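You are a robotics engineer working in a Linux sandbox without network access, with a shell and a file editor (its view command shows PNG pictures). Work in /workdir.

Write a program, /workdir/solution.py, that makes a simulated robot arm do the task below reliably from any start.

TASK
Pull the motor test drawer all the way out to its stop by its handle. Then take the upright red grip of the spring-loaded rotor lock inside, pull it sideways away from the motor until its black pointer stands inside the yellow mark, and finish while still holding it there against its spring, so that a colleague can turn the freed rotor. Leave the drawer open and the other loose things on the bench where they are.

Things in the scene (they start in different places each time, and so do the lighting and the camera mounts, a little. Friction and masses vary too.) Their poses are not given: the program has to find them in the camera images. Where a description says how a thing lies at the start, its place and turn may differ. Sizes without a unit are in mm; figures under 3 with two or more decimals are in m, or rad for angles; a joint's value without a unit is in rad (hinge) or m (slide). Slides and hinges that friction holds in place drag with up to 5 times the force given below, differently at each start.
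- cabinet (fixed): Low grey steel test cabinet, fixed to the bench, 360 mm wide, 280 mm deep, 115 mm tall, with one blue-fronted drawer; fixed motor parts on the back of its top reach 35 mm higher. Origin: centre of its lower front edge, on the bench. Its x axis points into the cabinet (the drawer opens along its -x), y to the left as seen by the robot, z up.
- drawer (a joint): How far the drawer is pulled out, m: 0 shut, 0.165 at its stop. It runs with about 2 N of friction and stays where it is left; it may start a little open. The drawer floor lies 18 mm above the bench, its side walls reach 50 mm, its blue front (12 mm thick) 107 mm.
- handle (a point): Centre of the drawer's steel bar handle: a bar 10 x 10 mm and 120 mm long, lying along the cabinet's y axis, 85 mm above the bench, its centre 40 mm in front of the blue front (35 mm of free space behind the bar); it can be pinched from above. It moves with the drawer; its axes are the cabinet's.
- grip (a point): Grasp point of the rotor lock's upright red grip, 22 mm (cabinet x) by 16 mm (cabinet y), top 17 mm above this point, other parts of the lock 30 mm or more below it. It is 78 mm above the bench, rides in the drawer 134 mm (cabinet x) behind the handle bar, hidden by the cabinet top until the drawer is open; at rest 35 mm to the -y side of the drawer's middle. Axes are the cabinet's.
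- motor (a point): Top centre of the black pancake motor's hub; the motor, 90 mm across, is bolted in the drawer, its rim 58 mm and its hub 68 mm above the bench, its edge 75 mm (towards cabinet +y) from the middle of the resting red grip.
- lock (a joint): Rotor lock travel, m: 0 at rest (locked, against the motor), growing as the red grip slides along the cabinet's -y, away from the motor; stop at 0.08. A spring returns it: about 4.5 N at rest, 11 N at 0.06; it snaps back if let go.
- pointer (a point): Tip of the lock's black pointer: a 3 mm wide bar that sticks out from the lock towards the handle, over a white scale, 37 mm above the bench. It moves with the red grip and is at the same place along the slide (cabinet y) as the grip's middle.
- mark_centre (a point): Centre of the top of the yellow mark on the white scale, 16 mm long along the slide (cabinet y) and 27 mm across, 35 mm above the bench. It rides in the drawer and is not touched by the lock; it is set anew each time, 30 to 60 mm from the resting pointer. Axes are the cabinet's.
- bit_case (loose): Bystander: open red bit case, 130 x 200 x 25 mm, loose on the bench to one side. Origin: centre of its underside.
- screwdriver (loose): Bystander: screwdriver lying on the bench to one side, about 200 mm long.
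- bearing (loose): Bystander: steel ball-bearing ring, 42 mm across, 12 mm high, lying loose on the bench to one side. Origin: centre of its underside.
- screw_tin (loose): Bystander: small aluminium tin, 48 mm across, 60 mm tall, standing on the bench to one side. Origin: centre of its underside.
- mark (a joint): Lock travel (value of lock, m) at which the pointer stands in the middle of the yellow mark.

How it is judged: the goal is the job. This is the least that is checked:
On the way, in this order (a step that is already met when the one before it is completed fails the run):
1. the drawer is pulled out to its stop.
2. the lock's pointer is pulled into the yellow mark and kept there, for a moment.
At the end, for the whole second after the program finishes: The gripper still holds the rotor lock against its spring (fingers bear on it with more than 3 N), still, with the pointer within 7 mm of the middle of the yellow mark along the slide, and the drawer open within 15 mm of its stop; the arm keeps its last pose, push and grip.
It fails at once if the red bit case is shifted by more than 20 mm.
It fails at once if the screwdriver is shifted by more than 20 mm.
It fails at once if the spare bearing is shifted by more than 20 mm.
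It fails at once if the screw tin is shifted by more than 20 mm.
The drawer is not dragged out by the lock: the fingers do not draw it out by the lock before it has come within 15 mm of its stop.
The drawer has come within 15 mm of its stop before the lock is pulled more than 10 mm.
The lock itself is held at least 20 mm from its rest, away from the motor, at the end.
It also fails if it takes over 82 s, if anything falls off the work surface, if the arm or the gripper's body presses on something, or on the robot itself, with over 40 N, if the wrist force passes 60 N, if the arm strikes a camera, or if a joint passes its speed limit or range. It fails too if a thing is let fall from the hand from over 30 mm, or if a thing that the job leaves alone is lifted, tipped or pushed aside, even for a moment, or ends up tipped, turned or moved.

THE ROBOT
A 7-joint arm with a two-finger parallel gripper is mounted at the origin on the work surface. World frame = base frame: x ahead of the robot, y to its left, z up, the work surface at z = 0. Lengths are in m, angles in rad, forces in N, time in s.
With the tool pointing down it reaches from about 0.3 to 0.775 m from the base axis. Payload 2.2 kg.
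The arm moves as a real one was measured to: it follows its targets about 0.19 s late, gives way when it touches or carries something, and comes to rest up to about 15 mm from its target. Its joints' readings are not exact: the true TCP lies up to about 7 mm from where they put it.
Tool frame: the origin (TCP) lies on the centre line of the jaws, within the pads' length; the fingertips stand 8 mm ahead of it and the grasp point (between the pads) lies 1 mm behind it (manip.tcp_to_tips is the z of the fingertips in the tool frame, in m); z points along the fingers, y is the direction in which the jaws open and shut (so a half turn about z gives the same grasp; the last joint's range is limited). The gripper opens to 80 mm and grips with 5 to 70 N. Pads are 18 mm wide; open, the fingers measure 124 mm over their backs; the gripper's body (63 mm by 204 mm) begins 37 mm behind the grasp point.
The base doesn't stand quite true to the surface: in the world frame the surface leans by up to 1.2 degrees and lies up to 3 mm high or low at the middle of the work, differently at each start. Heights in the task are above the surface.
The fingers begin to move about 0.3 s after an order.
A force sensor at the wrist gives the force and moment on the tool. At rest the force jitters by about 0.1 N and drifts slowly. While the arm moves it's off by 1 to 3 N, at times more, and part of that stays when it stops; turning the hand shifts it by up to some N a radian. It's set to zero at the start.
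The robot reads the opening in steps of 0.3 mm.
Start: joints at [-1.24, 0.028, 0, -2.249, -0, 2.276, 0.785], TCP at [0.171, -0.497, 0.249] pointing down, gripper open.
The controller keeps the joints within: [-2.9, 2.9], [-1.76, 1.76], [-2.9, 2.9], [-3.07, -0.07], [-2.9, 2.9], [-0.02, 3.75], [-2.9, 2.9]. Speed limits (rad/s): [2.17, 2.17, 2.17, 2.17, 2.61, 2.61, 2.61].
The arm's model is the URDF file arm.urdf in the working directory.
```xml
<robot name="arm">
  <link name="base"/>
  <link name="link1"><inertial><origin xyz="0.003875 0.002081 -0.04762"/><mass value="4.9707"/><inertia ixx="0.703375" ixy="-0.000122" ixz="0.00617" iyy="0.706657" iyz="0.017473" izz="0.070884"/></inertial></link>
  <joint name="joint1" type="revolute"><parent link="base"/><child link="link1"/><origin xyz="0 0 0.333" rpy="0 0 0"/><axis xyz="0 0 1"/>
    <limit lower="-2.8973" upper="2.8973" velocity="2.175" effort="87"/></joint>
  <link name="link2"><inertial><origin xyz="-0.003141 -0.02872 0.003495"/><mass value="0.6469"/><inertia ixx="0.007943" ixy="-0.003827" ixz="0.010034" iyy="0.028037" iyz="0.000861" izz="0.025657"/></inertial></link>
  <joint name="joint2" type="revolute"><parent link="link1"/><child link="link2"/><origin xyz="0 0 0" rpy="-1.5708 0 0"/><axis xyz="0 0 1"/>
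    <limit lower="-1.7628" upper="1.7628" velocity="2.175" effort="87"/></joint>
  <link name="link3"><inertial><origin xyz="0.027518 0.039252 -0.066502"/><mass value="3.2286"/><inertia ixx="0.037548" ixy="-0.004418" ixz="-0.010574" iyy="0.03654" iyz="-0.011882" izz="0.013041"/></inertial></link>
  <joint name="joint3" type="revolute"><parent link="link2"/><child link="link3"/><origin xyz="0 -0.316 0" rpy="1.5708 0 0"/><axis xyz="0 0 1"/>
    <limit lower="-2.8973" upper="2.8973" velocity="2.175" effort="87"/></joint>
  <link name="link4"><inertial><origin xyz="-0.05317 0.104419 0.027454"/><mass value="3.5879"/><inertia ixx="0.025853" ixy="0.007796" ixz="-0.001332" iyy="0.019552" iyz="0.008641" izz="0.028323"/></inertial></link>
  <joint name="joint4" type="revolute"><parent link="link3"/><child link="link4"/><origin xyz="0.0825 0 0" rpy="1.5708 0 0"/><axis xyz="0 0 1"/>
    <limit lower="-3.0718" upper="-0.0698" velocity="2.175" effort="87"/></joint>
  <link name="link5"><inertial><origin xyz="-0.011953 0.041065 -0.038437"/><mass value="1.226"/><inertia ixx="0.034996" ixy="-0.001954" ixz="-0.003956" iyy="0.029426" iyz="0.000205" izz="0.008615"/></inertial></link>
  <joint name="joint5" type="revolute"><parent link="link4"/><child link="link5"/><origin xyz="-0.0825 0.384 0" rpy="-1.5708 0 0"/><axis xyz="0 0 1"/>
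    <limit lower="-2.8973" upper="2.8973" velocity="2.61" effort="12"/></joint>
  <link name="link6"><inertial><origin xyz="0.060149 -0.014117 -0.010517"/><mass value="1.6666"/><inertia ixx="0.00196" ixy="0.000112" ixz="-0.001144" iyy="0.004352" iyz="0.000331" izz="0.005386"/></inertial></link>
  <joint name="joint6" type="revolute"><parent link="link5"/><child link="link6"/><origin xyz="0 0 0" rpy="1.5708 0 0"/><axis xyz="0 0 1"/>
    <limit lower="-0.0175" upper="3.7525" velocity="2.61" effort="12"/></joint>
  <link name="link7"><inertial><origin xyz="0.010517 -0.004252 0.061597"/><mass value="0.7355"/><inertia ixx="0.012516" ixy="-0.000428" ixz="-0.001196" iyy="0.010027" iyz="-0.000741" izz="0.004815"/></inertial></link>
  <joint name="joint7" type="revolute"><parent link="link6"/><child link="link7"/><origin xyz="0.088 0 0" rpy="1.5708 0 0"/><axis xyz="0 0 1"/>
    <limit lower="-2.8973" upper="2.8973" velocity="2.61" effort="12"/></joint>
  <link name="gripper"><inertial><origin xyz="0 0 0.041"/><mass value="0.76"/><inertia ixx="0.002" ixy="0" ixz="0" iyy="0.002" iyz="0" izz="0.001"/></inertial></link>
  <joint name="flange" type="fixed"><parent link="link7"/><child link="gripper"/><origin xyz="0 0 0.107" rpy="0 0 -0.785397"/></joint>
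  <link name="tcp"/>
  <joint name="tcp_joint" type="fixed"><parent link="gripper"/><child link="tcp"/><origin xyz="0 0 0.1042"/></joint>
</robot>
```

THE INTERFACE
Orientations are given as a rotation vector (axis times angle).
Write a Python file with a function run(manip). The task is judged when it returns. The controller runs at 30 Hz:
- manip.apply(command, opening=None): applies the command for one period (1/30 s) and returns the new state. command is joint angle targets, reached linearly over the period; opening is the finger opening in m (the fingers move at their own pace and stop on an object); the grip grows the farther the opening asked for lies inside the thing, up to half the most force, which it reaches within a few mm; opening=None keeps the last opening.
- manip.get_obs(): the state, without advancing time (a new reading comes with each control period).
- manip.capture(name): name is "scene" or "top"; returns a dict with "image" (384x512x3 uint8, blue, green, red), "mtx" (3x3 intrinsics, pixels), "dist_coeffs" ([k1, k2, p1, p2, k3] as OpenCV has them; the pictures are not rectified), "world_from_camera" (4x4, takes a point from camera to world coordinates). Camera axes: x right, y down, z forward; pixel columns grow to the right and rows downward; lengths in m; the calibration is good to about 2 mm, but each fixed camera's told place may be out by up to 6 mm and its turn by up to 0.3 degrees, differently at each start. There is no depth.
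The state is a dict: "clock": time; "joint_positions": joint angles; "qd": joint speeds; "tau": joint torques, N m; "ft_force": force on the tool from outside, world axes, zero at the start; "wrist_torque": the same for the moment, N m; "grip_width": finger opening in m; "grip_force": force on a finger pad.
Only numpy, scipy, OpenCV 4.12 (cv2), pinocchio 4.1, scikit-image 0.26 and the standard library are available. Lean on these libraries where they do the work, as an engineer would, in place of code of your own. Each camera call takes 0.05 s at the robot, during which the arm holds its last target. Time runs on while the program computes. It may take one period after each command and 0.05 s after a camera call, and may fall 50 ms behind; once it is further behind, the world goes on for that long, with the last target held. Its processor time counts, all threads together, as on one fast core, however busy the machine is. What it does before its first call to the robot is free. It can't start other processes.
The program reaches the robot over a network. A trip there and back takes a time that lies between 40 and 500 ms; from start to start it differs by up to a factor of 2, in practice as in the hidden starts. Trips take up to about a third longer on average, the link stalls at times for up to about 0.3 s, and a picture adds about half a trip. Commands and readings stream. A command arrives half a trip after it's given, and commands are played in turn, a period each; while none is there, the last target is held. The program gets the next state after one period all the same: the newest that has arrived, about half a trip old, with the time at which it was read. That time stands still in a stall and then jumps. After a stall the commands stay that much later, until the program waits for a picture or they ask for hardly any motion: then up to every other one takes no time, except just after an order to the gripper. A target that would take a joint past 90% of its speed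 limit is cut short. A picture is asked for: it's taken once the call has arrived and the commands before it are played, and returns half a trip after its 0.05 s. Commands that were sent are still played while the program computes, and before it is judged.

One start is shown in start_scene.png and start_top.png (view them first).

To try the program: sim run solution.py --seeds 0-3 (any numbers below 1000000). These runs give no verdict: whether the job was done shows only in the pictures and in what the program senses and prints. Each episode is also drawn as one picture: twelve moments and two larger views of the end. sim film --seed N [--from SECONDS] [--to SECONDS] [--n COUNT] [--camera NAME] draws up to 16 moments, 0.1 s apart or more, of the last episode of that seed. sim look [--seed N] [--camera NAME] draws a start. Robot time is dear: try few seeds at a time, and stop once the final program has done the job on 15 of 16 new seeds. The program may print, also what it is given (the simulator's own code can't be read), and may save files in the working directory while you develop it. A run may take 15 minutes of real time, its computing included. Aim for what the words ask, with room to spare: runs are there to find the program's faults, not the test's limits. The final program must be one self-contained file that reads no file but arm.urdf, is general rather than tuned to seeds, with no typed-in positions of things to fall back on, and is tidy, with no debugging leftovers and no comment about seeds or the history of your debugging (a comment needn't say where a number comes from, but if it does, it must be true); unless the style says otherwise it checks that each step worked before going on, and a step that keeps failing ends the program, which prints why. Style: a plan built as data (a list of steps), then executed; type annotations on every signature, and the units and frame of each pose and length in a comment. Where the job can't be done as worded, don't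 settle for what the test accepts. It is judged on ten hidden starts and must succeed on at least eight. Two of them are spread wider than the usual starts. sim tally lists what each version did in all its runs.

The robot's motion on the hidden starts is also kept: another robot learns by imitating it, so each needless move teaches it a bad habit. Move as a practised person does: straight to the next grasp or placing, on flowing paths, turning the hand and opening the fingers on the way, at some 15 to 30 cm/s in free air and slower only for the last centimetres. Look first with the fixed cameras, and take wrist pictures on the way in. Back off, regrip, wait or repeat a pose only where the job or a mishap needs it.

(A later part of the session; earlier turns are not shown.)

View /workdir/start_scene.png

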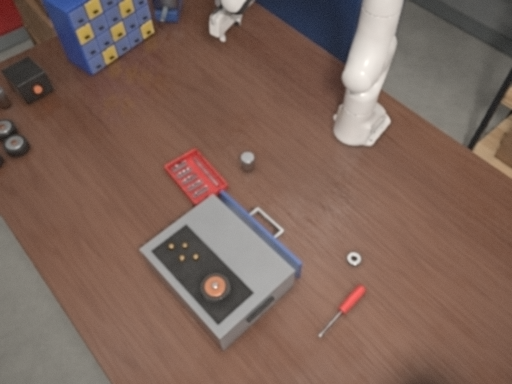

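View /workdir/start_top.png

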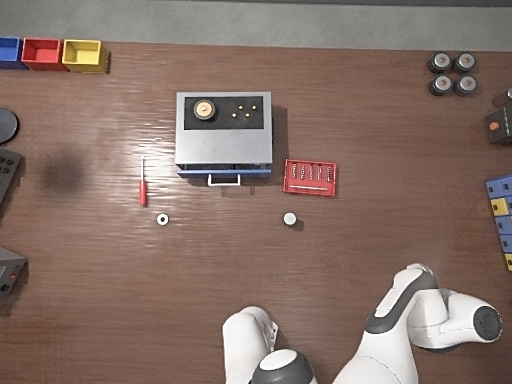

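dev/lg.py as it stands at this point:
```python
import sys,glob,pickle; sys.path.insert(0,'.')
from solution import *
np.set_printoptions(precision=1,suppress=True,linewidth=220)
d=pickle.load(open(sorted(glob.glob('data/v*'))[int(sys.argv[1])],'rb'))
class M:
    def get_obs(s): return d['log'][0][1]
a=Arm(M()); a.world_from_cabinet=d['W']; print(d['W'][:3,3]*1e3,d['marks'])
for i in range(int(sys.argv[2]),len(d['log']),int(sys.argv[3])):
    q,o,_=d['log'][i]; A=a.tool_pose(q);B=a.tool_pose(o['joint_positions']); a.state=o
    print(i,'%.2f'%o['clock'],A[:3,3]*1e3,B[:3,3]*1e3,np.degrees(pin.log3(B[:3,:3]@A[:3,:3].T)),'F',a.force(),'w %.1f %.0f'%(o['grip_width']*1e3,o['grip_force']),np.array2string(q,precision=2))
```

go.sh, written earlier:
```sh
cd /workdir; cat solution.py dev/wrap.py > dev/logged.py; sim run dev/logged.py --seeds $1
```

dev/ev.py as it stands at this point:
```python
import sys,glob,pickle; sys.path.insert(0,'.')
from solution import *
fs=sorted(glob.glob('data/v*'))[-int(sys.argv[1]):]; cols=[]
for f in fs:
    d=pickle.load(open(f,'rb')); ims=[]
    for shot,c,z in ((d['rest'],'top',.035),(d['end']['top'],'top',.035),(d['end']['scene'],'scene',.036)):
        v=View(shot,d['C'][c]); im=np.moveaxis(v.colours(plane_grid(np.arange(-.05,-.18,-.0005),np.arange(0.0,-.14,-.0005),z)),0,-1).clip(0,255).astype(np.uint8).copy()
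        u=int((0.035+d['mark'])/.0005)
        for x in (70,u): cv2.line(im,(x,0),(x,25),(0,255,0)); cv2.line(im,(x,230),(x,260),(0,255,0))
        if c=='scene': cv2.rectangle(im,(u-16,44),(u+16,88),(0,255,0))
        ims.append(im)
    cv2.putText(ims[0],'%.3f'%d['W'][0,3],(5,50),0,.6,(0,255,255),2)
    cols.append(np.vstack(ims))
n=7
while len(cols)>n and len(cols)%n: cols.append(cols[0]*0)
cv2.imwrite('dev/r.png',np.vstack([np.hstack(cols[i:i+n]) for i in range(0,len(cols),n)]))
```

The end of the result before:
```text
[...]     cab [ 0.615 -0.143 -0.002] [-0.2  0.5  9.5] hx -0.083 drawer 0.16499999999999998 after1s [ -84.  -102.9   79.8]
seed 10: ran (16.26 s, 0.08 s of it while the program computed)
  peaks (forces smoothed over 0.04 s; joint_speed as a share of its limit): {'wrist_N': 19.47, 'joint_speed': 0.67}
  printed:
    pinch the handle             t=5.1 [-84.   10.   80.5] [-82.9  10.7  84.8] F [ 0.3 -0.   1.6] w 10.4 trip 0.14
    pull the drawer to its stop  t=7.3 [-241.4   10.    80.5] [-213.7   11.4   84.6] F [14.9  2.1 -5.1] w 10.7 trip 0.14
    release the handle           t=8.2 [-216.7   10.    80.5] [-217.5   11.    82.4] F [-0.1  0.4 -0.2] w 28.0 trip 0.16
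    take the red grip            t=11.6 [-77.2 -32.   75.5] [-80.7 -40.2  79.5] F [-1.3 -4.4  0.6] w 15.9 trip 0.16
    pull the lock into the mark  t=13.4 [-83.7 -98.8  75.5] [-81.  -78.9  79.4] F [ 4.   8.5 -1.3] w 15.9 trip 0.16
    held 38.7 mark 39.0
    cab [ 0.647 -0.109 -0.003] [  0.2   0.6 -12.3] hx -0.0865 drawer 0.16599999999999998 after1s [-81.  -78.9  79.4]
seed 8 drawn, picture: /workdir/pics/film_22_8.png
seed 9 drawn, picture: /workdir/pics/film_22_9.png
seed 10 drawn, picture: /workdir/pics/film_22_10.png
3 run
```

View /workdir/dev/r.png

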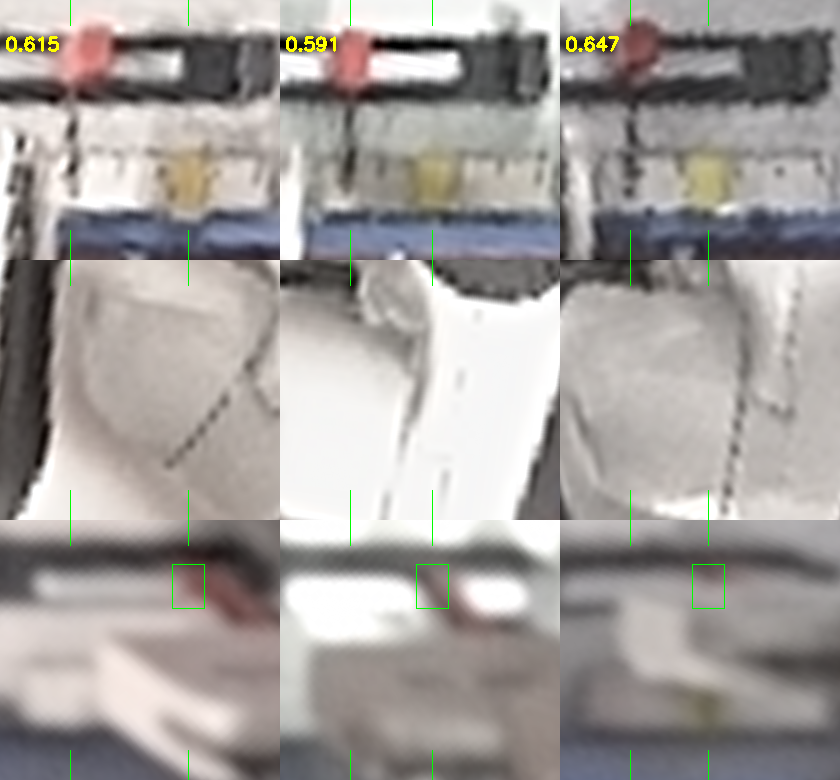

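```bash
cd /workdir; sed -n '20,75p;395,560p' solution.py; awk 'length>120' solution.py; bash dev/go.sh 100-107 > dev/a.txt;  grep -E "seed.*(ran|fail|err)|peaks|Could|held|^ *cab|pull the lock|take the red" dev/a.txt
```

```text
cv2.setNumThreads(1)

Array = np.ndarray
Shot = dict[str, Array]  # a picture with its calibration, as manip.capture returns it

# The cabinet's build (m, cabinet frame). Rectangles are (x min, x max, y min, y max).
TOP = (0.0, 0.280, -0.180, 0.180)
TOP_Z = 0.115
MAT = (0.130, 0.260, -0.150, 0.150)  # the black mat on the cabinet's top
MAT_Z = 0.117
DRAWER_STROKE = 0.165
HANDLE_SHUT_X = -0.052
HANDLE_OPEN_X = HANDLE_SHUT_X - DRAWER_STROKE
HANDLE_Z = 0.085
HANDLE_THICKNESS = 0.010
FRONT_BEHIND_HANDLE = 0.046
FRONT_TOP_Z = 0.107
GRIP_BEHIND_HANDLE = 0.134
GRIP_REST_Y = -0.035
GRIP_Z = 0.078
GRIP_TOP_Z = 0.095
GRIP_THICKNESS = 0.016
MARK_BEHIND_HANDLE = 0.077
MARK_Z = 0.035
MARK_LENGTH = 0.016
SPRING_PRELOAD = 4.5  # N
SPRING_RATE = (11.0 - SPRING_PRELOAD) / 0.06  # N/m

# The arm.
PERIOD = 1 / 30  # s
ARM_LAG = 0.2  # s
ARM_STIFFNESS = 510.0  # N/m, sideways at the TCP
ARM_FRICTION = 0.0025  # m by which the TCP stops short of its target
JOINT_MARGIN = 0.04  # rad kept clear of each joint limit
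FORCE_LIMIT = 36.0  # N at the wrist, beyond which a move is broken off

# Motion.
TRAVEL_SPEED = 0.28  # m/s
NEAR_SPEED = 0.17  # m/s
CONTACT_SPEED = 0.07  # m/s
STOP_SPEED = 0.055  # m/s, onto the drawer's stop
TURN_SPEED = 1.7  # rad/s
BLEND_PERIODS = 15  # length of the window that rounds a path's corners, start and end
LEAN = np.radians(10)  # towards the robot: lifts the hand's body clear of the cabinet's top
HANDLE_PINCH_Y = 0.010  # m, cabinet frame: keeps the hand out of the top camera's view of the mark
HANDLE_OPENING = 0.036  # m
RELEASE_OPENING = 0.028  # m
GRIP_OPENING = 0.054  # m
STOP_OVERDRIVE = 0.028  # m that the target runs past the drawer's stop, as the arm gives way
LOCK_TOLERANCE = 0.0015  # m
RETRY_SHIFTS = (0.0, 0.008, -0.008)  # m along the jaws, for each attempt at a grasp
MAX_ATTEMPTS = len(RETRY_SHIFTS)


class StepFailed(Exception):
    """A step's check did not hold."""
        for _ in range(round(2.0 / PERIOD)):
            if self.state["grip_width"] < free_width:
                break
            self.force_zero = np.array(self.state["ft_force"])
            self.tick(0.0)
        self.wait_until(lambda: self.state["grip_force"] > 25 or self.state["grip_width"] < 0.002, 3.0)
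        self.wait_until(self.is_still, 1.0)

    def capture(self, camera: str) -> Shot:
        before = self.manip.get_obs()["clock"]
        shot = self.manip.capture(camera)
        self.state = self.manip.get_obs()
        self.trip = float(np.clip((self.state["clock"] - before - 0.05) / 1.5, 0.1, 0.7))
        return shot


# ---------------------------------------------------------------- the steps

@dataclass
class Job:
    """What the steps learn and hand on to each other."""
    arm: Arm
    views: dict[str, View] = field(default_factory=dict)  # latest pictures, in the cabinet frame
    shift: float = 0.0  # m along the jaws, for the current attempt at a grasp
    handle_yaw: float = 0.0  # rad, cabinet frame: the hand's turn at the handle
    handle_x: float = 0.0  # m, cabinet frame: the handle as the cameras see it
    stop_x: float = 0.0  # m, cabinet frame, by the joints' readings: the handle at the stop
    mark_travel: float = 0.0  # m of lock travel to the mark's middle
    rest_y: Optional[float] = None  # m, cabinet frame, by the joints' readings: the held grip at rest

    def look(self, camera: str) -> View:
        self.views[camera] = View(self.arm.capture(camera), self.views[camera].camera_from_frame)
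        return self.views[camera]


def find_cabinet(job: Job) -> None:
    shots = {camera: job.arm.capture(camera) for camera in ("top", "scene")}
    job.arm.world_from_cabinet, job.views = fit_cabinet(shots)
    job.handle_yaw = choose_handle_yaw(job.arm)


def choose_handle_yaw(arm: Arm) -> float:
    """Of the two equal pinches of the bar (yaw in rad, cabinet frame), the one nearer the hand's
    turn at the start, unless the pull would bring the last joint close to its limit."""
    cabinet_yaw = np.arctan2(arm.world_from_cabinet[1, 0], arm.world_from_cabinet[0, 0])
    ends = np.array([[HANDLE_SHUT_X, 0, 0], [HANDLE_OPEN_X - STOP_OVERDRIVE, 0, 0]])  # m, cabinet frame
    x, y, _ = transform(arm.world_from_cabinet, ends).T
    last_joint = np.pi / 4 + np.arctan2(y, x) - (cabinet_yaw - np.pi / 2)  # rad, hand straight down
    return -np.pi / 2 if last_joint.max() < arm.model.upperPositionLimit[-1] - 0.15 else np.pi / 2


def find_handle(job: Job) -> None:
    job.handle_x = locate_handle(list(job.views.values()))


def lean_at(arm: Arm, position: Array) -> float:
    """The hand's lean (rad) at a position (m, cabinet frame): less near the base, where the elbow
    is folded almost to its limit."""
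    radius = np.linalg.norm(transform(arm.world_from_cabinet, position)[:2])
    return float(np.interp(radius, [0.29, 0.36], [0.0, LEAN]))


def pinch_handle(job: Job) -> None:
    arm = job.arm
    # Positions in m, cabinet frame. The grasp puts the bar well up between the pads.
    grasp = np.array([job.handle_x + job.shift, HANDLE_PINCH_Y, HANDLE_Z - 0.002])
    rotation = hand_down(job.handle_yaw, lean_at(arm, grasp))
    aim = grasp + [ARM_FRICTION, 0, -ARM_FRICTION]
    along = rotation[:, 2]
    arm.follow([Leg(aim - 0.10 * along, rotation, TRAVEL_SPEED, HANDLE_OPENING),
                Leg(aim - 0.03 * along, rotation, NEAR_SPEED),
                Leg(aim, rotation, CONTACT_SPEED)])
    arm.close()
    require(arm.is_holding(HANDLE_THICKNESS), f"the fingers closed to {arm.state['grip_width'] * 1e3:.0f} mm")
    require(arm.position()[2] - grasp[2] < 0.010, "the fingers did not get down over the bar")


def pull_drawer(job: Job) -> None:
    arm = job.arm
    # Positions in m, cabinet frame: the TCP with the drawer at its stop, and the target past it.
    stop = np.array([arm.position()[0] + HANDLE_OPEN_X - job.handle_x, *arm.target()[1:3, 3]])
    beyond = stop - [STOP_OVERDRIVE, 0, 0]
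    rotation = hand_down(job.handle_yaw, lean_at(arm, beyond))
    arm.follow([Leg(stop + [0.012, 0, 0], rotation, NEAR_SPEED), Leg(beyond, rotation, STOP_SPEED)])
    arm.settle()
    job.stop_x = arm.position()[0]
    require(arm.is_holding(HANDLE_THICKNESS), "the handle slipped out of the fingers")
    require(job.stop_x - stop[0] < 0.018, f"the drawer stuck {(job.stop_x - stop[0]) * 1e3:.0f} mm short")
    require(arm.force()[0] > 4.0, "the drawer's stop was not felt")


def release_handle(job: Job) -> None:
    """Ease off the pull as the fingers open, keeping just enough not to push the drawer back,
    and confirm the drawer's position from above."""
    arm = job.arm
    target = arm.target()
    eased = np.array([job.stop_x - 0.003, *target[1:3, 3]])  # m, cabinet frame
    arm.follow([Leg(eased, target[:3, :3], TRAVEL_SPEED, RELEASE_OPENING)])
    drawer = locate_drawer(job.look("top"))
    arm.wait_until(lambda: arm.state["grip_width"] > RELEASE_OPENING - 0.006, 2.0)
    require(arm.state["grip_force"] < 5, "the fingers did not let go")
    if drawer is not None:
        require(drawer > DRAWER_STROKE - 0.008, f"the drawer is only {drawer * 1e3:.0f} mm out")


def read_mark(job: Job) -> None:
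    travel = locate_mark(job.views["top"])
    if travel is None:
        travel = locate_mark(job.look("scene"))
    require(travel is not None, "neither camera shows the whole yellow mark")
    job.mark_travel = travel


def take_grip(job: Job) -> None:
    arm = job.arm
    # Positions in m, cabinet frame. The grasp lies a little to the motor's side, so that closing
    # seats the lock at its rest.
    grasp = np.array([job.stop_x + GRIP_BEHIND_HANDLE, GRIP_REST_Y + 0.003 + job.shift, GRIP_Z])
    rotation = hand_down(0.0, 0.0)
    aim = grasp + [ARM_FRICTION, 0, -ARM_FRICTION]
    above = aim - 0.06 * rotation[:, 2]
    legs = [Leg(above, rotation, NEAR_SPEED, GRIP_OPENING),
            Leg(aim - 0.025 * rotation[:, 2], rotation, NEAR_SPEED),
            Leg(aim, rotation, CONTACT_SPEED)]
    start = arm.target()
    if start[2, 3] < TOP_Z:  # still at the handle: arc over the drawer's front, turning on the way
        lifted = start[:3, 3] - 0.055 * start[:3, 2]
        crest = (lifted + above) / 2 + [0, 0, 0.018]
        legs = [Leg(lifted, start[:3, :3], NEAR_SPEED),
                Leg(crest, hand_down(job.handle_yaw / 2, 0.0), NEAR_SPEED)] + legs
    arm.follow(legs)
    arm.close()
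    require(arm.is_holding(GRIP_THICKNESS), f"the fingers closed to {arm.state['grip_width'] * 1e3:.0f} mm")
    require(arm.position()[2] - grasp[2] < 0.010, "the fingers did not get down over the grip")


def nudge_along_slide(arm: Arm, distance: float) -> None:
    """Move the target by distance (m) along the cabinet's y and let the arm come to rest."""
    target = arm.target()
    arm.follow([Leg(target[:3, 3] + [0, distance, 0], target[:3, :3], CONTACT_SPEED)])
    arm.settle(ARM_LAG)


def seat_lock(job: Job) -> None:
    """Take the lock's zero. If the hand bears against the spring it may have drawn the lock off
    its rest, so it eases towards the motor first."""
    arm = job.arm
    pull = arm.force()[1]  # N, towards the motor
    if pull > SPRING_PRELOAD - 1.5:
        nudge_along_slide(arm, (pull + 1.0) / ARM_STIFFNESS + ARM_FRICTION)
    require(arm.force()[1] < SPRING_PRELOAD - 1.5, "the lock does not come back to its rest")
    job.rest_y = arm.position()[1]


def pull_lock(job: Job) -> None:
    """Pull to the mark, aiming past it by what the spring bends the arm, then trim what is left."""
    arm = job.arm
    goal_y = job.rest_y - job.mark_travel  # m, cabinet frame
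    give = (SPRING_PRELOAD + SPRING_RATE * job.mark_travel) / ARM_STIFFNESS + ARM_FRICTION  # m
    target = arm.target()
    # The aim (m, cabinet frame) lies slightly outwards, which keeps the drawer against its stop.
    aim = np.array([arm.position()[0] - 0.003, goal_y - give, target[2, 3]])
    arm.follow([Leg(aim, target[:3, :3], CONTACT_SPEED)])
    arm.settle(ARM_LAG)
    for _ in range(5):
        error = goal_y - arm.position()[1]
seed 100: ran (15.9 s, 0.08 s of it while the program computed)
  peaks (forces smoothed over 0.04 s; joint_speed as a share of its limit): {'wrist_N': 17.65, 'joint_speed': 0.69}
    take the red grip            t=11.2 [-76.7 -32.   75.5] [-79.9 -33.   79.7] F [-0.2 -0.3 -0.4] w 15.9 trip 0.15
    pull the lock into the mark  t=13.0 [-82.9 -95.9  75.5] [-77.8 -76.1  79.2] F [-1.3  8.8  3.3] w 15.9 trip 0.15
    held 43.0 mark 42.5
    cab [ 0.656 -0.074 -0.002] [ -0.6   0.5 -15.8] hx -0.092 drawer 0.16599999999999998 after1s [-77.8 -76.1  79.2]
seed 101: ran (16.87 s, 0.08 s of it while the program computed)
  peaks (forces smoothed over 0.04 s; joint_speed as a share of its limit): {'wrist_N': 19.75, 'joint_speed': 0.65}
    take the red grip            t=12.0 [-78.4 -32.   75.5] [-81.2 -40.   79.5] F [-2.8 -3.9  1.6] w 15.9 trip 0.22
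    pull the lock into the mark  t=13.8 [-84.2 -89.9  75.5] [-81.7 -71.8  79.5] F [ 2.3  7.6 -0.1] w 15.9 trip 0.22
    held 31.7 mark 31.8
    cab [ 0.658 -0.034  0.002] [-0.7 -0.8  3.2] hx -0.0675 drawer 0.16599999999999998 after1s [-81.7 -71.8  79.5]
seed 102: ran (16.47 s, 0.16 s of it while the program computed)
  peaks (forces smoothed over 0.04 s; joint_speed as a share of its limit): {'wrist_N': 20.61, 'joint_speed': 0.7}
    take the red grip            t=11.4 [-78.1 -32.   75.5] [-80.6 -39.1  79.2] F [-2.2 -3.8  1.3] w 15.9 trip 0.15
    pull the lock into the mark  t=13.5 [ -83.6 -108.6   75.5] [-81.1 -87.8  79.2] F [ 2.5  9.4 -0.9] w 15.9 trip 0.15
    held 48.7 mark 48.0
    cab [ 0.556 -0.03  -0.003] [ 0.6 -0.2 -6.9] hx -0.058 drawer 0.16799999999999998 after1s [-81.1 -87.8  79.2]
seed 103: ran (16.41 s, 0.09 s of it while the program computed)
  peaks (forces smoothed over 0.04 s; joint_speed as a share of its limit): {'wrist_N': 15.83, 'joint_speed': 0.62}
    take the red grip            t=11.4 [-78.3 -32.   75.5] [-80.3 -42.7  79.6] F [-1.2 -5.   1. ] w 15.9 trip 0.16
    pull the lock into the mark  t=13.5 [ -83.3 -121.    75.5] [-80.9 -98.6  80. ] F [-1.1 10.6  2.8] w 15.9 trip 0.16
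    held 55.9 mark 55.3
    cab [ 0.64  -0.132 -0.002] [ 0.2 -0.6 12.3] hx -0.053 drawer 0.16599999999999998 after1s [-80.9 -98.6  80. ]
seed 104: ran (16.17 s, 0.07 s of it while the program computed)
  peaks (forces smoothed over 0.04 s; joint_speed as a share of its limit): {'wrist_N': 17.74, 'joint_speed': 0.58}
    take the red grip            t=11.4 [-75.3 -32.   75.5] [-77.2 -37.3  79.4] F [ 0.  -1.2 -0. ] w 15.9 trip 0.14
    pull the lock into the mark  t=13.3 [ -80.2 -111.1   75.5] [-75.  -89.5  78.9] F [-1.   9.8  3.3] w 15.9 trip 0.14
    held 52.2 mark 51.5
    cab [ 0.623  0.015 -0.004] [  0.2   0.8 -12.9] hx -0.063 drawer 0.16699999999999998 after1s [-75.  -89.5  78.9]
seed 105: ran (17.02 s, 0.08 s of it while the program computed)
  peaks (forces smoothed over 0.04 s; joint_speed as a share of its limit): {'wrist_N': 19.59, 'joint_speed': 0.58}
    take the red grip            t=12.0 [-79.8 -32.   75.5] [-81.5 -39.5  79.5] F [-1.4 -2.2  1.4] w 15.9 trip 0.16
    pull the lock into the mark  t=14.0 [ -84.5 -114.2   75.5] [-81.7 -93.   79.3] F [-2.9 10.   3.9] w 15.9 trip 0.16
    held 53.5 mark 52.3
    cab [0.612 0.155 0.   ] [-0.1  0.5  0.3] hx -0.0755 drawer 0.16699999999999998 after1s [-81.7 -93.   79.3]
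seed 106: ran (16.14 s, 0.08 s of it while the program computed)
  peaks (forces smoothed over 0.04 s; joint_speed as a share of its limit): {'wrist_N': 20.86, 'joint_speed': 0.67}
    take the red grip            t=11.4 [-77.1 -32.   75.5] [-79.3 -34.4  79.4] F [-3.6 -1.   2.9] w 15.9 trip 0.14
    pull the lock into the mark  t=13.2 [-82.3 -95.7  75.5] [-79.8 -75.7  79.2] F [2.  9.  0.3] w 15.9 trip 0.14
    held 41.3 mark 41.3
    cab [ 0.57  -0.048 -0.001] [ 0.4 -0.2 -1.2] hx -0.063 drawer 0.16699999999999998 after1s [-79.7 -75.7  79.2]
seed 107: ran (15.93 s, 0.08 s of it while the program computed)
  peaks (forces smoothed over 0.04 s; joint_speed as a share of its limit): {'wrist_N': 20.03, 'joint_speed': 0.65}
    take the red grip            t=11.3 [-78.8 -32.   75.5] [-81.2 -34.3  79.6] F [-3.5 -0.5  1.9] w 15.9 trip 0.13
    pull the lock into the mark  t=13.1 [ -84.2 -100.5   75.5] [-81.7 -79.5  79.4] F [1.5 9.3 0.8] w 15.9 trip 0.13
    held 45.2 mark 45.3
    cab [ 0.629  0.01  -0.003] [-0.6  0.3  8.1] hx -0.09 drawer 0.16599999999999998 after1s [-81.7 -79.5  79.4]
```

```bash
cd /workdir; bash dev/go.sh 108-115 > dev/b.txt;  grep -E "seed.*(ran|fail|err)|peaks|Could|held|^ *cab|pull the lock|take the red|seat" dev/b.txt; sed -i "s/^n=7/n=8/; s/for shot,c,z in ((d\['rest'\],'top',.035),(d\['end'\]\['top'\],'top',.035),/for shot,c,z in ((d['rest'],'top',.035),/" dev/ev.py; python3 dev/ev.py 16
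```

View /workdir/dev/r.png

```text
seed 108: ran (15.84 s, 0.1 s of it while the program computed)
  peaks (forces smoothed over 0.04 s; joint_speed as a share of its limit): {'wrist_N': 19.76, 'joint_speed': 0.68}
    take the red grip            t=11.3 [-73.2 -32.   75.5] [-76.2 -34.5  79.6] F [-3.  -1.3  1.5] w 15.9 trip 0.14
    seat the lock                t=11.3 [-73.2 -32.   75.5] [-76.2 -34.5  79.6] F [-3.  -1.3  1.5] w 15.9 trip 0.14
    pull the lock into the mark  t=13.0 [-79.2 -86.2  75.5] [-76.4 -68.3  79.2] F [ 1.2  7.9 -1. ] w 15.9 trip 0.14
    held 33.7 mark 33.3
    cab [ 0.645 -0.009  0.002] [-0.1 -0.6 -5.3] hx -0.0765 drawer 0.16699999999999998 after1s [-76.3 -68.3  79.2]
seed 109: ran (17.25 s, 0.07 s of it while the program computed)
  peaks (forces smoothed over 0.04 s; joint_speed as a share of its limit): {'wrist_N': 19.36, 'joint_speed': 0.7}
    take the red grip            t=11.5 [-74.5 -32.   75.5] [-76.7 -34.2  79.2] F [ 0.5 -1.2 -0.1] w 15.9 trip 0.21
    seat the lock                t=11.5 [-74.5 -32.   75.5] [-76.7 -34.2  79.2] F [ 0.5 -1.2 -0.1] w 15.9 trip 0.21
    pull the lock into the mark  t=14.4 [ -79.7 -103.4   75.5] [-75.1 -85.4  78.7] F [-0.2  9.6  3.7] w 15.9 trip 0.21
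    held 51.2 mark 50.0
    cab [ 0.566  0.012 -0.   ] [-1.5 -0.5 -5.8] hx -0.058 drawer 0.16799999999999998 after1s [-75.1 -85.4  78.7]
seed 110: ran (23.21 s, 0.1 s of it while the program computed)
  peaks (forces smoothed over 0.04 s; joint_speed as a share of its limit): {'wrist_N': 21.08, 'joint_speed': 0.65}
    Could not pinch the handle: the fingers closed to 4 mm.
    take the red grip            t=18.5 [-69.8 -32.   75.5] [-72.  -37.2  79.6] F [-3.4 -2.5  2.8] w 15.9 trip 0.13
    seat the lock                t=18.5 [-69.8 -32.   75.5] [-72.  -37.2  79.6] F [-3.4 -2.5  2.8] w 15.9 trip 0.13
    pull the lock into the mark  t=20.4 [ -75.  -101.8   75.5] [-72.3 -80.6  79.4] F [1.1 9.  1.5] w 15.9 trip 0.13
    held 43.4 mark 44.0
    cab [ 0.613 -0.107 -0.003] [-0.1 -0.8 -0.1] hx -0.0785 drawer 0.16899999999999998 after1s [-72.3 -80.6  79.4]
seed 111: ran (16.18 s, 0.08 s of it while the program computed)
  peaks (forces smoothed over 0.04 s; joint_speed as a share of its limit): {'wrist_N': 19.92, 'joint_speed': 0.63}
    take the red grip            t=11.1 [-76.2 -32.   75.5] [-78.5 -36.3  79.5] F [-0.8 -2.6 -0. ] w 15.9 trip 0.17
    seat the lock                t=11.1 [-76.2 -32.   75.5] [-78.5 -36.3  79.5] F [-0.8 -2.6 -0. ] w 15.9 trip 0.17
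    pull the lock into the mark  t=13.2 [ -81.5 -114.6   75.5] [-78.9 -91.6  79.5] F [ 0.5 10.3  1.8] w 15.9 trip 0.17
    held 55.3 mark 55.3
    cab [ 0.589 -0.08   0.001] [-0.5  0.2  5.3] hx -0.074 drawer 0.16599999999999998 after1s [-78.9 -91.6  79.5]
seed 112: ran (17.16 s, 0.1 s of it while the program computed)
  peaks (forces smoothed over 0.04 s; joint_speed as a share of its limit): {'wrist_N': 13.87, 'joint_speed': 0.55}
    take the red grip            t=12.2 [-79.1 -32.   75.5] [-80.1 -37.   78.8] F [-1.5 -1.7  1.6] w 15.9 trip 0.20
    seat the lock                t=12.2 [-79.1 -32.   75.5] [-80.1 -37.   78.8] F [-1.5 -1.7  1.6] w 15.9 trip 0.20
    pull the lock into the mark  t=14.0 [-83.1 -92.   75.5] [-80.2 -73.8  78.5] F [-2.2  8.2  4.1] w 15.9 trip 0.20
    held 36.8 mark 36.0
    cab [ 0.545  0.067 -0.   ] [ -0.6  -0.7 -16.6] hx -0.065 drawer 0.16499999999999998 after1s [-80.2 -73.8  78.5]
seed 113: ran (16.13 s, 0.07 s of it while the program computed)
  peaks (forces smoothed over 0.04 s; joint_speed as a share of its limit): {'wrist_N': 18.82, 'joint_speed': 0.65}
    take the red grip            t=11.1 [-79.5 -32.   75.5] [-81.3 -39.8  79.2] F [-3.3 -3.6  3.5] w 15.9 trip 0.14
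    seat the lock                t=11.1 [-79.5 -32.   75.5] [-81.3 -39.8  79.2] F [-3.3 -3.6  3.5] w 15.9 trip 0.14
    pull the lock into the mark  t=13.3 [ -84.3 -123.2   75.5] [-81.8 -99.5  79.3] F [ 0.2 10.6  2.2] w 15.9 trip 0.14
    held 59.7 mark 59.5
    cab [ 0.558 -0.07  -0.   ] [0.3 0.1 3.8] hx -0.0615 drawer 0.16599999999999998 after1s [-81.8 -99.5  79.3]
seed 114: ran (15.66 s, 0.1 s of it while the program computed)
  peaks (forces smoothed over 0.04 s; joint_speed as a share of its limit): {'wrist_N': 20.45, 'joint_speed': 0.63}
    take the red grip            t=10.9 [-74.2 -32.   75.5] [-76.7 -38.3  79.5] F [-2.3 -2.4  2. ] w 15.9 trip 0.14
    seat the lock                t=10.9 [-74.2 -32.   75.5] [-76.7 -38.3  79.5] F [-2.3 -2.4  2. ] w 15.9 trip 0.14
    pull the lock into the mark  t=12.8 [ -79.7 -101.8   75.5] [-77.2 -81.3  79.4] F [0.5 9.1 1.7] w 15.9 trip 0.14
    held 43.0 mark 43.0
    cab [ 0.623 -0.069  0.   ] [-1.  -0.4  7.1] hx -0.086 drawer 0.16499999999999998 after1s [-77.2 -81.3  79.4]
seed 115: ran (16.97 s, 0.08 s of it while the program computed)
  peaks (forces smoothed over 0.04 s; joint_speed as a share of its limit): {'wrist_N': 18.42, 'joint_speed': 0.62}
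    take the red grip            t=11.7 [-79.9 -32.   75.5] [-81.5 -35.8  79.4] F [-4.9 -0.4  5.4] w 15.9 trip 0.22
    seat the lock                t=11.7 [-79.9 -32.   75.5] [-81.5 -35.8  79.4] F [-4.9 -0.4  5.4] w 15.9 trip 0.22
    pull the lock into the mark  t=13.8 [ -84.5 -115.7   75.5] [-82.2 -92.8  79.5] F [-0.6 10.6  2.4] w 15.9 trip 0.22
    held 57.0 mark 56.5
    cab [ 0.564 -0.101 -0.001] [-0.4  0.1 11. ] hx -0.068 drawer 0.16499999999999998 after1s [-82.2 -92.8  79.5]
```

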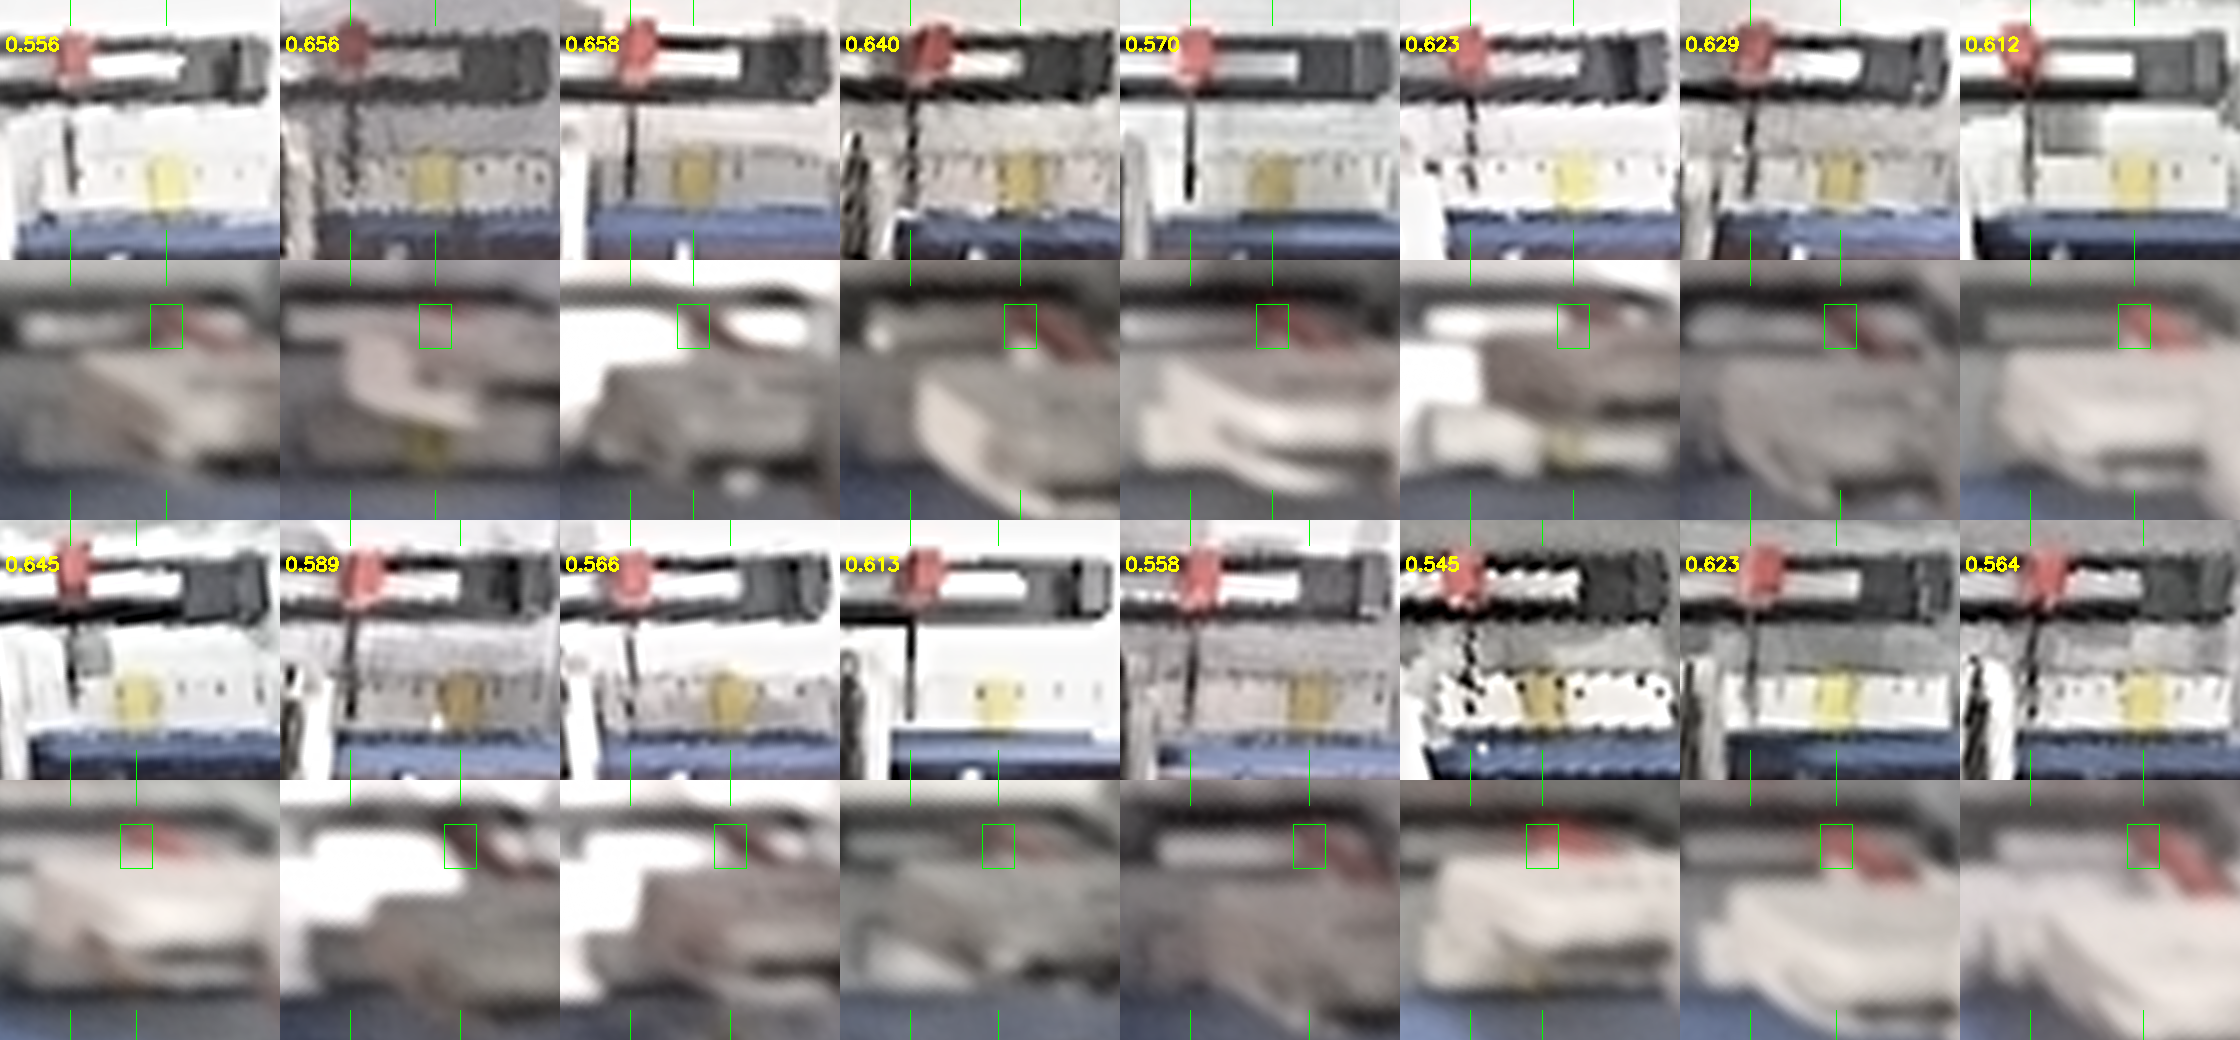

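```bash
cd /workdir; grep -A16 "seed 110: " dev/b.txt | cut -c1-150; python3 dev/lg.py -5 76 2 2>/dev/null| head -32 | cut -c1-118; grep "pinch the handle  \|pull the drawer" dev/a.txt dev/b.txt | cut -c40-140; sim film --seed 110 --from 3.4 --to 5.2 --n 8
```

```text
seed 110: ran (23.21 s, 0.1 s of it while the program computed)
  peaks (forces smoothed over 0.04 s; joint_speed as a share of its limit): {'wrist_N': 21.08, 'joint_speed': 0.65}
  printed:
    find the cabinet             t=0.4 [-438.3 -390.5  259.2] [-438.3 -390.5  259.1] F [-0.   0.   0.1] w 80.6 trip 0.13
    find the handle              t=0.4 [-438.3 -390.5  259.2] [-438.3 -390.5  259.1] F [-0.   0.   0.1] w 80.6 trip 0.13
    pinch the handle             t=4.8 [-83.   10.   80.5] [-73.3  11.5 104.5] F [ 0.6 -0.   2.7] w 3.8 trip 0.13
    Could not pinch the handle: the fingers closed to 4 mm.
    find the handle              t=9.3 [ -88.4 -176.   213.2] [ -89.2 -175.5  214.7] F [ 0.3 -1.7 -9.4] w 28.0 trip 0.12
    pinch the handle             t=12.2 [-68.   10.   80.5] [-68.6  10.6  84.5] F [0.7 0.6 0.8] w 10.0 trip 0.12
    pull the drawer to its stop  t=14.3 [-235.1   10.    80.5] [-206.3   11.2   83.3] F [15.  -0.7 -7.1] w 10.0 trip 0.12
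    release the handle           t=15.1 [-209.3   10.    80.5] [-209.9   10.3   81.7] F [-0.2  0.2  0.1] w 28.0 trip 0.13
    read the mark                t=15.1 [-209.3   10.    80.5] [-209.9   10.3   81.7] F [-0.2  0.2  0.1] w 28.0 trip 0.13
    take the red grip            t=18.5 [-69.8 -32.   75.5] [-72.  -37.2  79.6] F [-3.4 -2.5  2.8] w 15.9 trip 0.13
    seat the lock                t=18.5 [-69.8 -32.   75.5] [-72.  -37.2  79.6] F [-3.4 -2.5  2.8] w 15.9 trip 0.13
    pull the lock into the mark  t=20.4 [ -75.  -101.8   75.5] [-72.3 -80.6  79.4] F [1.1 9.  1.5] w 15.9 trip 0.13
    held 43.4 mark 44.0
    cab [ 0.613 -0.107 -0.003] [-0.1 -0.8 -0.1] hx -0.0785 drawer 0.16899999999999998 after1s [-72.3 -80.6  79.4]
[ 613.3 -107.2   -3.2] [('find the cabinet', 0), ('find the handle', 0), ('pinch the handle', 128), ('find the handle'
76 3.08 [-88.3  10.  110.8] [-118.1   -0.7  184.7] [-0.1  0.7  1.8] F [1.6 1.2 0.4] w 36.0 0 [-0.2   0.29  0.02 -2.41 
78 3.15 [-87.2  10.  104.3] [-111.     7.1  178.5] [0.1 0.5 1.4] F [ 0.6  0.9 -0.2] w 36.0 0 [-0.2   0.31  0.02 -2.41 
80 3.22 [-86.3  10.   99. ] [-106.    11.5  170.4] [0.2 0.3 1.1] F [ 0.6  0.7 -0.3] w 36.0 0 [-0.2   0.33  0.02 -2.4  
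82 3.27 [-85.4  10.   94.3] [-103.    12.9  161.8] [0.2 0.3 1. ] F [1.7 0.4 0.2] w 36.0 0 [-0.2   0.34  0.02 -2.4   0.
84 3.34 [-84.7  10.   89.9] [-100.8   12.8  151. ] [0.2 0.3 0.8] F [ 0.7 -1.   0.5] w 36.0 0 [-0.2   0.36  0.02 -2.39 
86 3.41 [-84.   10.   86.1] [-99.   12.2 139.9] [0.2 0.4 0.7] F [-0.  -0.4 -0.6] w 36.0 0 [-0.2   0.37  0.02 -2.39  0.
88 3.48 [-83.5  10.   83.2] [-97.3  11.8 127.9] [0.2 0.5 0.6] F [ 0.4 -0.4 -0.9] w 36.0 0 [-0.2   0.38  0.02 -2.38  0.
90 3.55 [-83.2  10.   81.5] [-95.9  11.4 118.4] [0.2 0.6 0.6] F [-0.8  0.3 -0.1] w 36.0 0 [-0.2   0.38  0.02 -2.38  0.
92 3.62 [-83.   10.   80.7] [-94.5  11.1 110.4] [0.2 0.7 0.5] F [-0.9 -0.3 -0.1] w 36.0 0 [-0.2   0.39  0.02 -2.38  0.
94 3.68 [-83.   10.   80.5] [-93.1  10.7 104. ] [0.2 0.8 0.5] F [-0.5  0.4 -0.6] w 36.0 0 [-0.2   0.39  0.02 -2.38  0.
96 3.75 [-83.   10.   80.5] [-89.9  11.1 103.3] [0.1 0.2 0.6] F [0.4 0.8 1.6] w 36.0 0 [-0.2   0.39  0.02 -2.38  0.01 
98 3.82 [-83.   10.   80.5] [-88.5  11.3 102.3] [0.2 0.2 0.5] F [-6.6  5.1 18.7] w 36.0 10 [-0.2   0.39  0.02 -2.38  0
100 3.88 [-83.   10.   80.5] [-87.6  11.4 102.3] [0.2 0.1 0.5] F [-8.1  3.5 18. ] w 36.0 10 [-0.2   0.39  0.02 -2.38  
102 3.95 [-83.   10.   80.5] [-87.1  11.5 102.4] [ 0.1 -0.   0.5] F [-4.   1.2  9.9] w 36.0 5 [-0.2   0.39  0.02 -2.38
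104 4.02 [-83.   10.   80.5] [-87.   11.5 102.3] [ 0.1 -0.1  0.5] F [-5.2  1.8 11.6] w 36.0 6 [-0.2   0.39  0.02 -2.38
106 4.08 [-83.   10.   80.5] [-87.   11.5 102.3] [ 0.1 -0.1  0.5] F [-5.5  1.9 12.3] w 36.0 6 [-0.2   0.39  0.02 -2.38
108 4.14 [-83.   10.   80.5] [-87.   11.5 102.3] [ 0.1 -0.1  0.5] F [-5.7  1.9 12.4] w 36.0 6 [-0.2   0.39  0.02 -2.38
110 4.21 [-83.   10.   80.5] [-87.   11.4 102.3] [ 0.1 -0.1  0.5] F [-5.7  2.  12.2] w 36.0 6 [-0.2   0.39  0.02 -2.38
112 4.28 [-83.   10.   80.5] [-87.   11.5 102.3] [ 0.1 -0.1  0.5] F [-4.3  2.  11.5] w 36.0 6 [-0.2   0.39  0.02 -2.38
114 4.34 [-83.   10.   80.5] [-85.5  11.5 102.5] [ 0.1 -0.3  0.6] F [-0.5  1.8  9.5] w 32.5 5 [-0.2   0.39  0.02 -2.38
116 4.41 [-83.   10.   80.5] [-82.8  11.5 102.9] [ 0.  -0.7  0.6] F [1.6 1.4 8.3] w 26.6 4 [-0.2   0.39  0.02 -2.38  0
118 4.47 [-83.   10.   80.5] [-79.7  11.5 103.3] [-0.  -1.   0.6] F [ 2.   2.1 10.2] w 20.4 5 [-0.2   0.39  0.02 -2.38
120 4.55 [-83.   10.   80.5] [-76.2  11.5 103.9] [-0.  -1.3  0.6] F [4.3 1.6 9.7] w 12.8 5 [-0.2   0.39  0.02 -2.38  0
122 4.62 [-83.   10.   80.5] [-73.3  11.5 104.5] [-0.1 -1.6  0.6] F [-11.2   0.6  20.7] w 6.2 29 [-0.2   0.39  0.02 -2
124 4.68 [-83.   10.   80.5] [-73.3  11.5 104.5] [-0.1 -1.6  0.6] F [ 0.3  2.  11.4] w 3.8 32 [-0.2   0.39  0.02 -2.38
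126 4.75 [-83.   10.   80.5] [-73.3  11.5 104.5] [-0.  -1.6  0.6] F [ 0.3  1.9 12.1] w 3.8 32 [-0.2   0.39  0.02 -2.38
128 4.82 [-83.   10.   80.5] [-73.3  11.5 104.5] [ 0.3 -1.7  0.6] F [ 0.2  1.9 12.5] w 3.8 32 [-0.19  0.39  0.01 -2.38
130 4.88 [-82.9  10.   80.7] [-73.3  11.5 104.5] [ 0.3 -1.7  0.6] F [ 0.3  1.8 12.5] w 3.8 32 [-0.19  0.39  0.01 -2.38
132 4.95 [-82.6  10.1  81.4] [-73.3  11.5 104.5] [ 0.3 -1.7  0.6] F [ 0.2  1.9 12.6] w 3.8 32 [-0.19  0.38  0.01 -2.38
134 5.02 [-82.   10.2  83. ] [-73.3  11.5 104.5] [ 0.3 -1.7  0.6] F [ 0.1  1.6 12.5] w 3.8 32 [-0.19  0.38  0.01 -2.38
136 5.08 [-80.9  10.3  85.7] [-73.3  11.6 104.5] [ 0.3 -1.6  0.6] F [-0.2  1.1 12.5] w 3.8 33 [-0.19  0.38  0.01 -2.38
    t=5.0 [-89.5  10.   80.5] [-90.1   9.3  84.9] F [-0.6 -0.3  1.7] w 10.4 trip 0.13
op  t=7.0 [-243.1   10.    80.5] [-213.2   10.3   84.6] F [16.2  1.4 -6. ] w 10.7 trip 0.13
    t=5.3 [-65.   10.   80.5] [-66.   11.3  85. ] F [0.7 0.7 0.6] w 10.4 trip 0.21
op  t=7.5 [-243.5   10.    80.5] [-214.9   12.7   83.6] F [15.2  0.8 -7.1] w 10.7 trip 0.21
    t=5.0 [-55.5  10.   80.5] [-55.3  10.5  84.3] F [0.4 0.1 1.4] w 10.4 trip 0.13
op  t=7.2 [-242.3   10.    80.5] [-214.6   11.9   84.4] F [13.2  2.3 -5.4] w 10.0 trip 0.13
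    t=4.8 [-50.5  10.   80.5] [-52.2  10.8  84.8] F [-1.5  1.2  3.1] w 10.4 trip 0.14
op  t=7.1 [-244.2   10.    80.5] [-214.8   11.    84.3] F [14.4 -0.4 -4.7] w 10.4 trip 0.14
    t=5.1 [-60.5  10.   80.5] [-60.    9.6  85.6] F [-0.5 -1.1  2.2] w 10.4 trip 0.12
op  t=7.2 [-242.    10.    80.5] [-211.8   11.2   84.4] F [16.1  1.2 -7.3] w 10.4 trip 0.12
    t=5.5 [-73.   10.   80.5] [-75.    9.   84.7] F [-2.7 -1.4  3.1] w 10.4 trip 0.17
op  t=7.7 [-244.5   10.    80.5] [-216.3   10.8   84.1] F [14.9  1.1 -6.8] w 10.4 trip 0.17
    t=5.0 [-60.5  10.   80.5] [-59.1   9.7  84.7] F [1.1 0.4 1.9] w 10.4 trip 0.13
op  t=7.2 [-241.1   10.    80.5] [-213.6   10.8   82.9] F [13.6 -0.8 -6.2] w 10.0 trip 0.13
    t=5.1 [-87.5  10.   80.5] [-87.9   8.6  84.5] F [0.7 0.  1.5] w 10.4 trip 0.12
op  t=7.1 [-242.9   10.    80.5] [-215.3    9.6   84. ] F [14.8 -1.1 -6.1] w 10.7 trip 0.12
    t=5.0 [-74.   10.   80.5] [-72.7   9.7  85.2] F [-0.2 -0.2  1.6] w 10.4 trip 0.11
op  t=7.1 [-241.2   10.    80.5] [-209.7   10.8   83.7] F [17.2  1.9 -7.6] w 10.7 trip 0.11
    t=5.1 [-55.5  10.   80.5] [-54.3   9.   84.9] F [ 0.5 -0.3  2.1] w 10.4 trip 0.14
op  t=7.3 [-241.3   10.    80.5] [-211.    10.2   84.3] F [15.9  0.7 -8.6] w 10.0 trip 0.14
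    t=4.8 [-83.   10.   80.5] [-73.3  11.5 104.5] F [ 0.6 -0.   2.7] w 3.8 trip 0.13
    t=12.2 [-68.   10.   80.5] [-68.6  10.6  84.5] F [0.7 0.6 0.8] w 10.0 trip 0.12
op  t=14.3 [-235.1   10.    80.5] [-206.3   11.2   83.3] F [15.  -0.7 -7.1] w 10.0 trip 0.12
    t=4.8 [-71.5  10.   80.5] [-71.2   9.5  84.8] F [-0.7  0.4  1.9] w 10.4 trip 0.16
op  t=6.9 [-242.2   10.    80.5] [-212.7   10.1   84.1] F [16.1 -1.  -7.6] w 10.4 trip 0.16
    t=5.4 [-62.5  10.   80.5] [-62.6   8.8  84.7] F [-2.7 -1.8  3.9] w 10.4 trip 0.19
op  t=7.9 [-242.6   10.    80.5] [-215.6   10.4   84. ] F [13.1 -1.7 -3.3] w 10.0 trip 0.19
    t=4.7 [-59.   10.   80.5] [-58.4   9.7  84.5] F [0.8 0.4 1.6] w 10.4 trip 0.14
op  t=7.0 [-241.9   10.    80.5] [-216.    10.4   84.4] F [12.1  0.3 -3.4] w 10.0 trip 0.14
    t=4.8 [-83.5  10.   80.5] [-81.6   9.8  85.1] F [-1.1  0.9  3.3] w 10.4 trip 0.13
op  t=6.8 [-240.6   10.    80.5] [-210.7   10.8   84.1] F [15.5 -0.5 -6.9] w 10.4 trip 0.13
    t=5.0 [-65.5  10.   80.5] [-67.5  11.   83.9] F [-2.   1.2  2.9] w 10.4 trip 0.27
op  t=7.3 [-244.5   10.    80.5] [-216.4   11.4   84.2] F [13.6  1.6 -3.6] w 10.4 trip 0.27
picture: /workdir/pics/part_0_110.png
```

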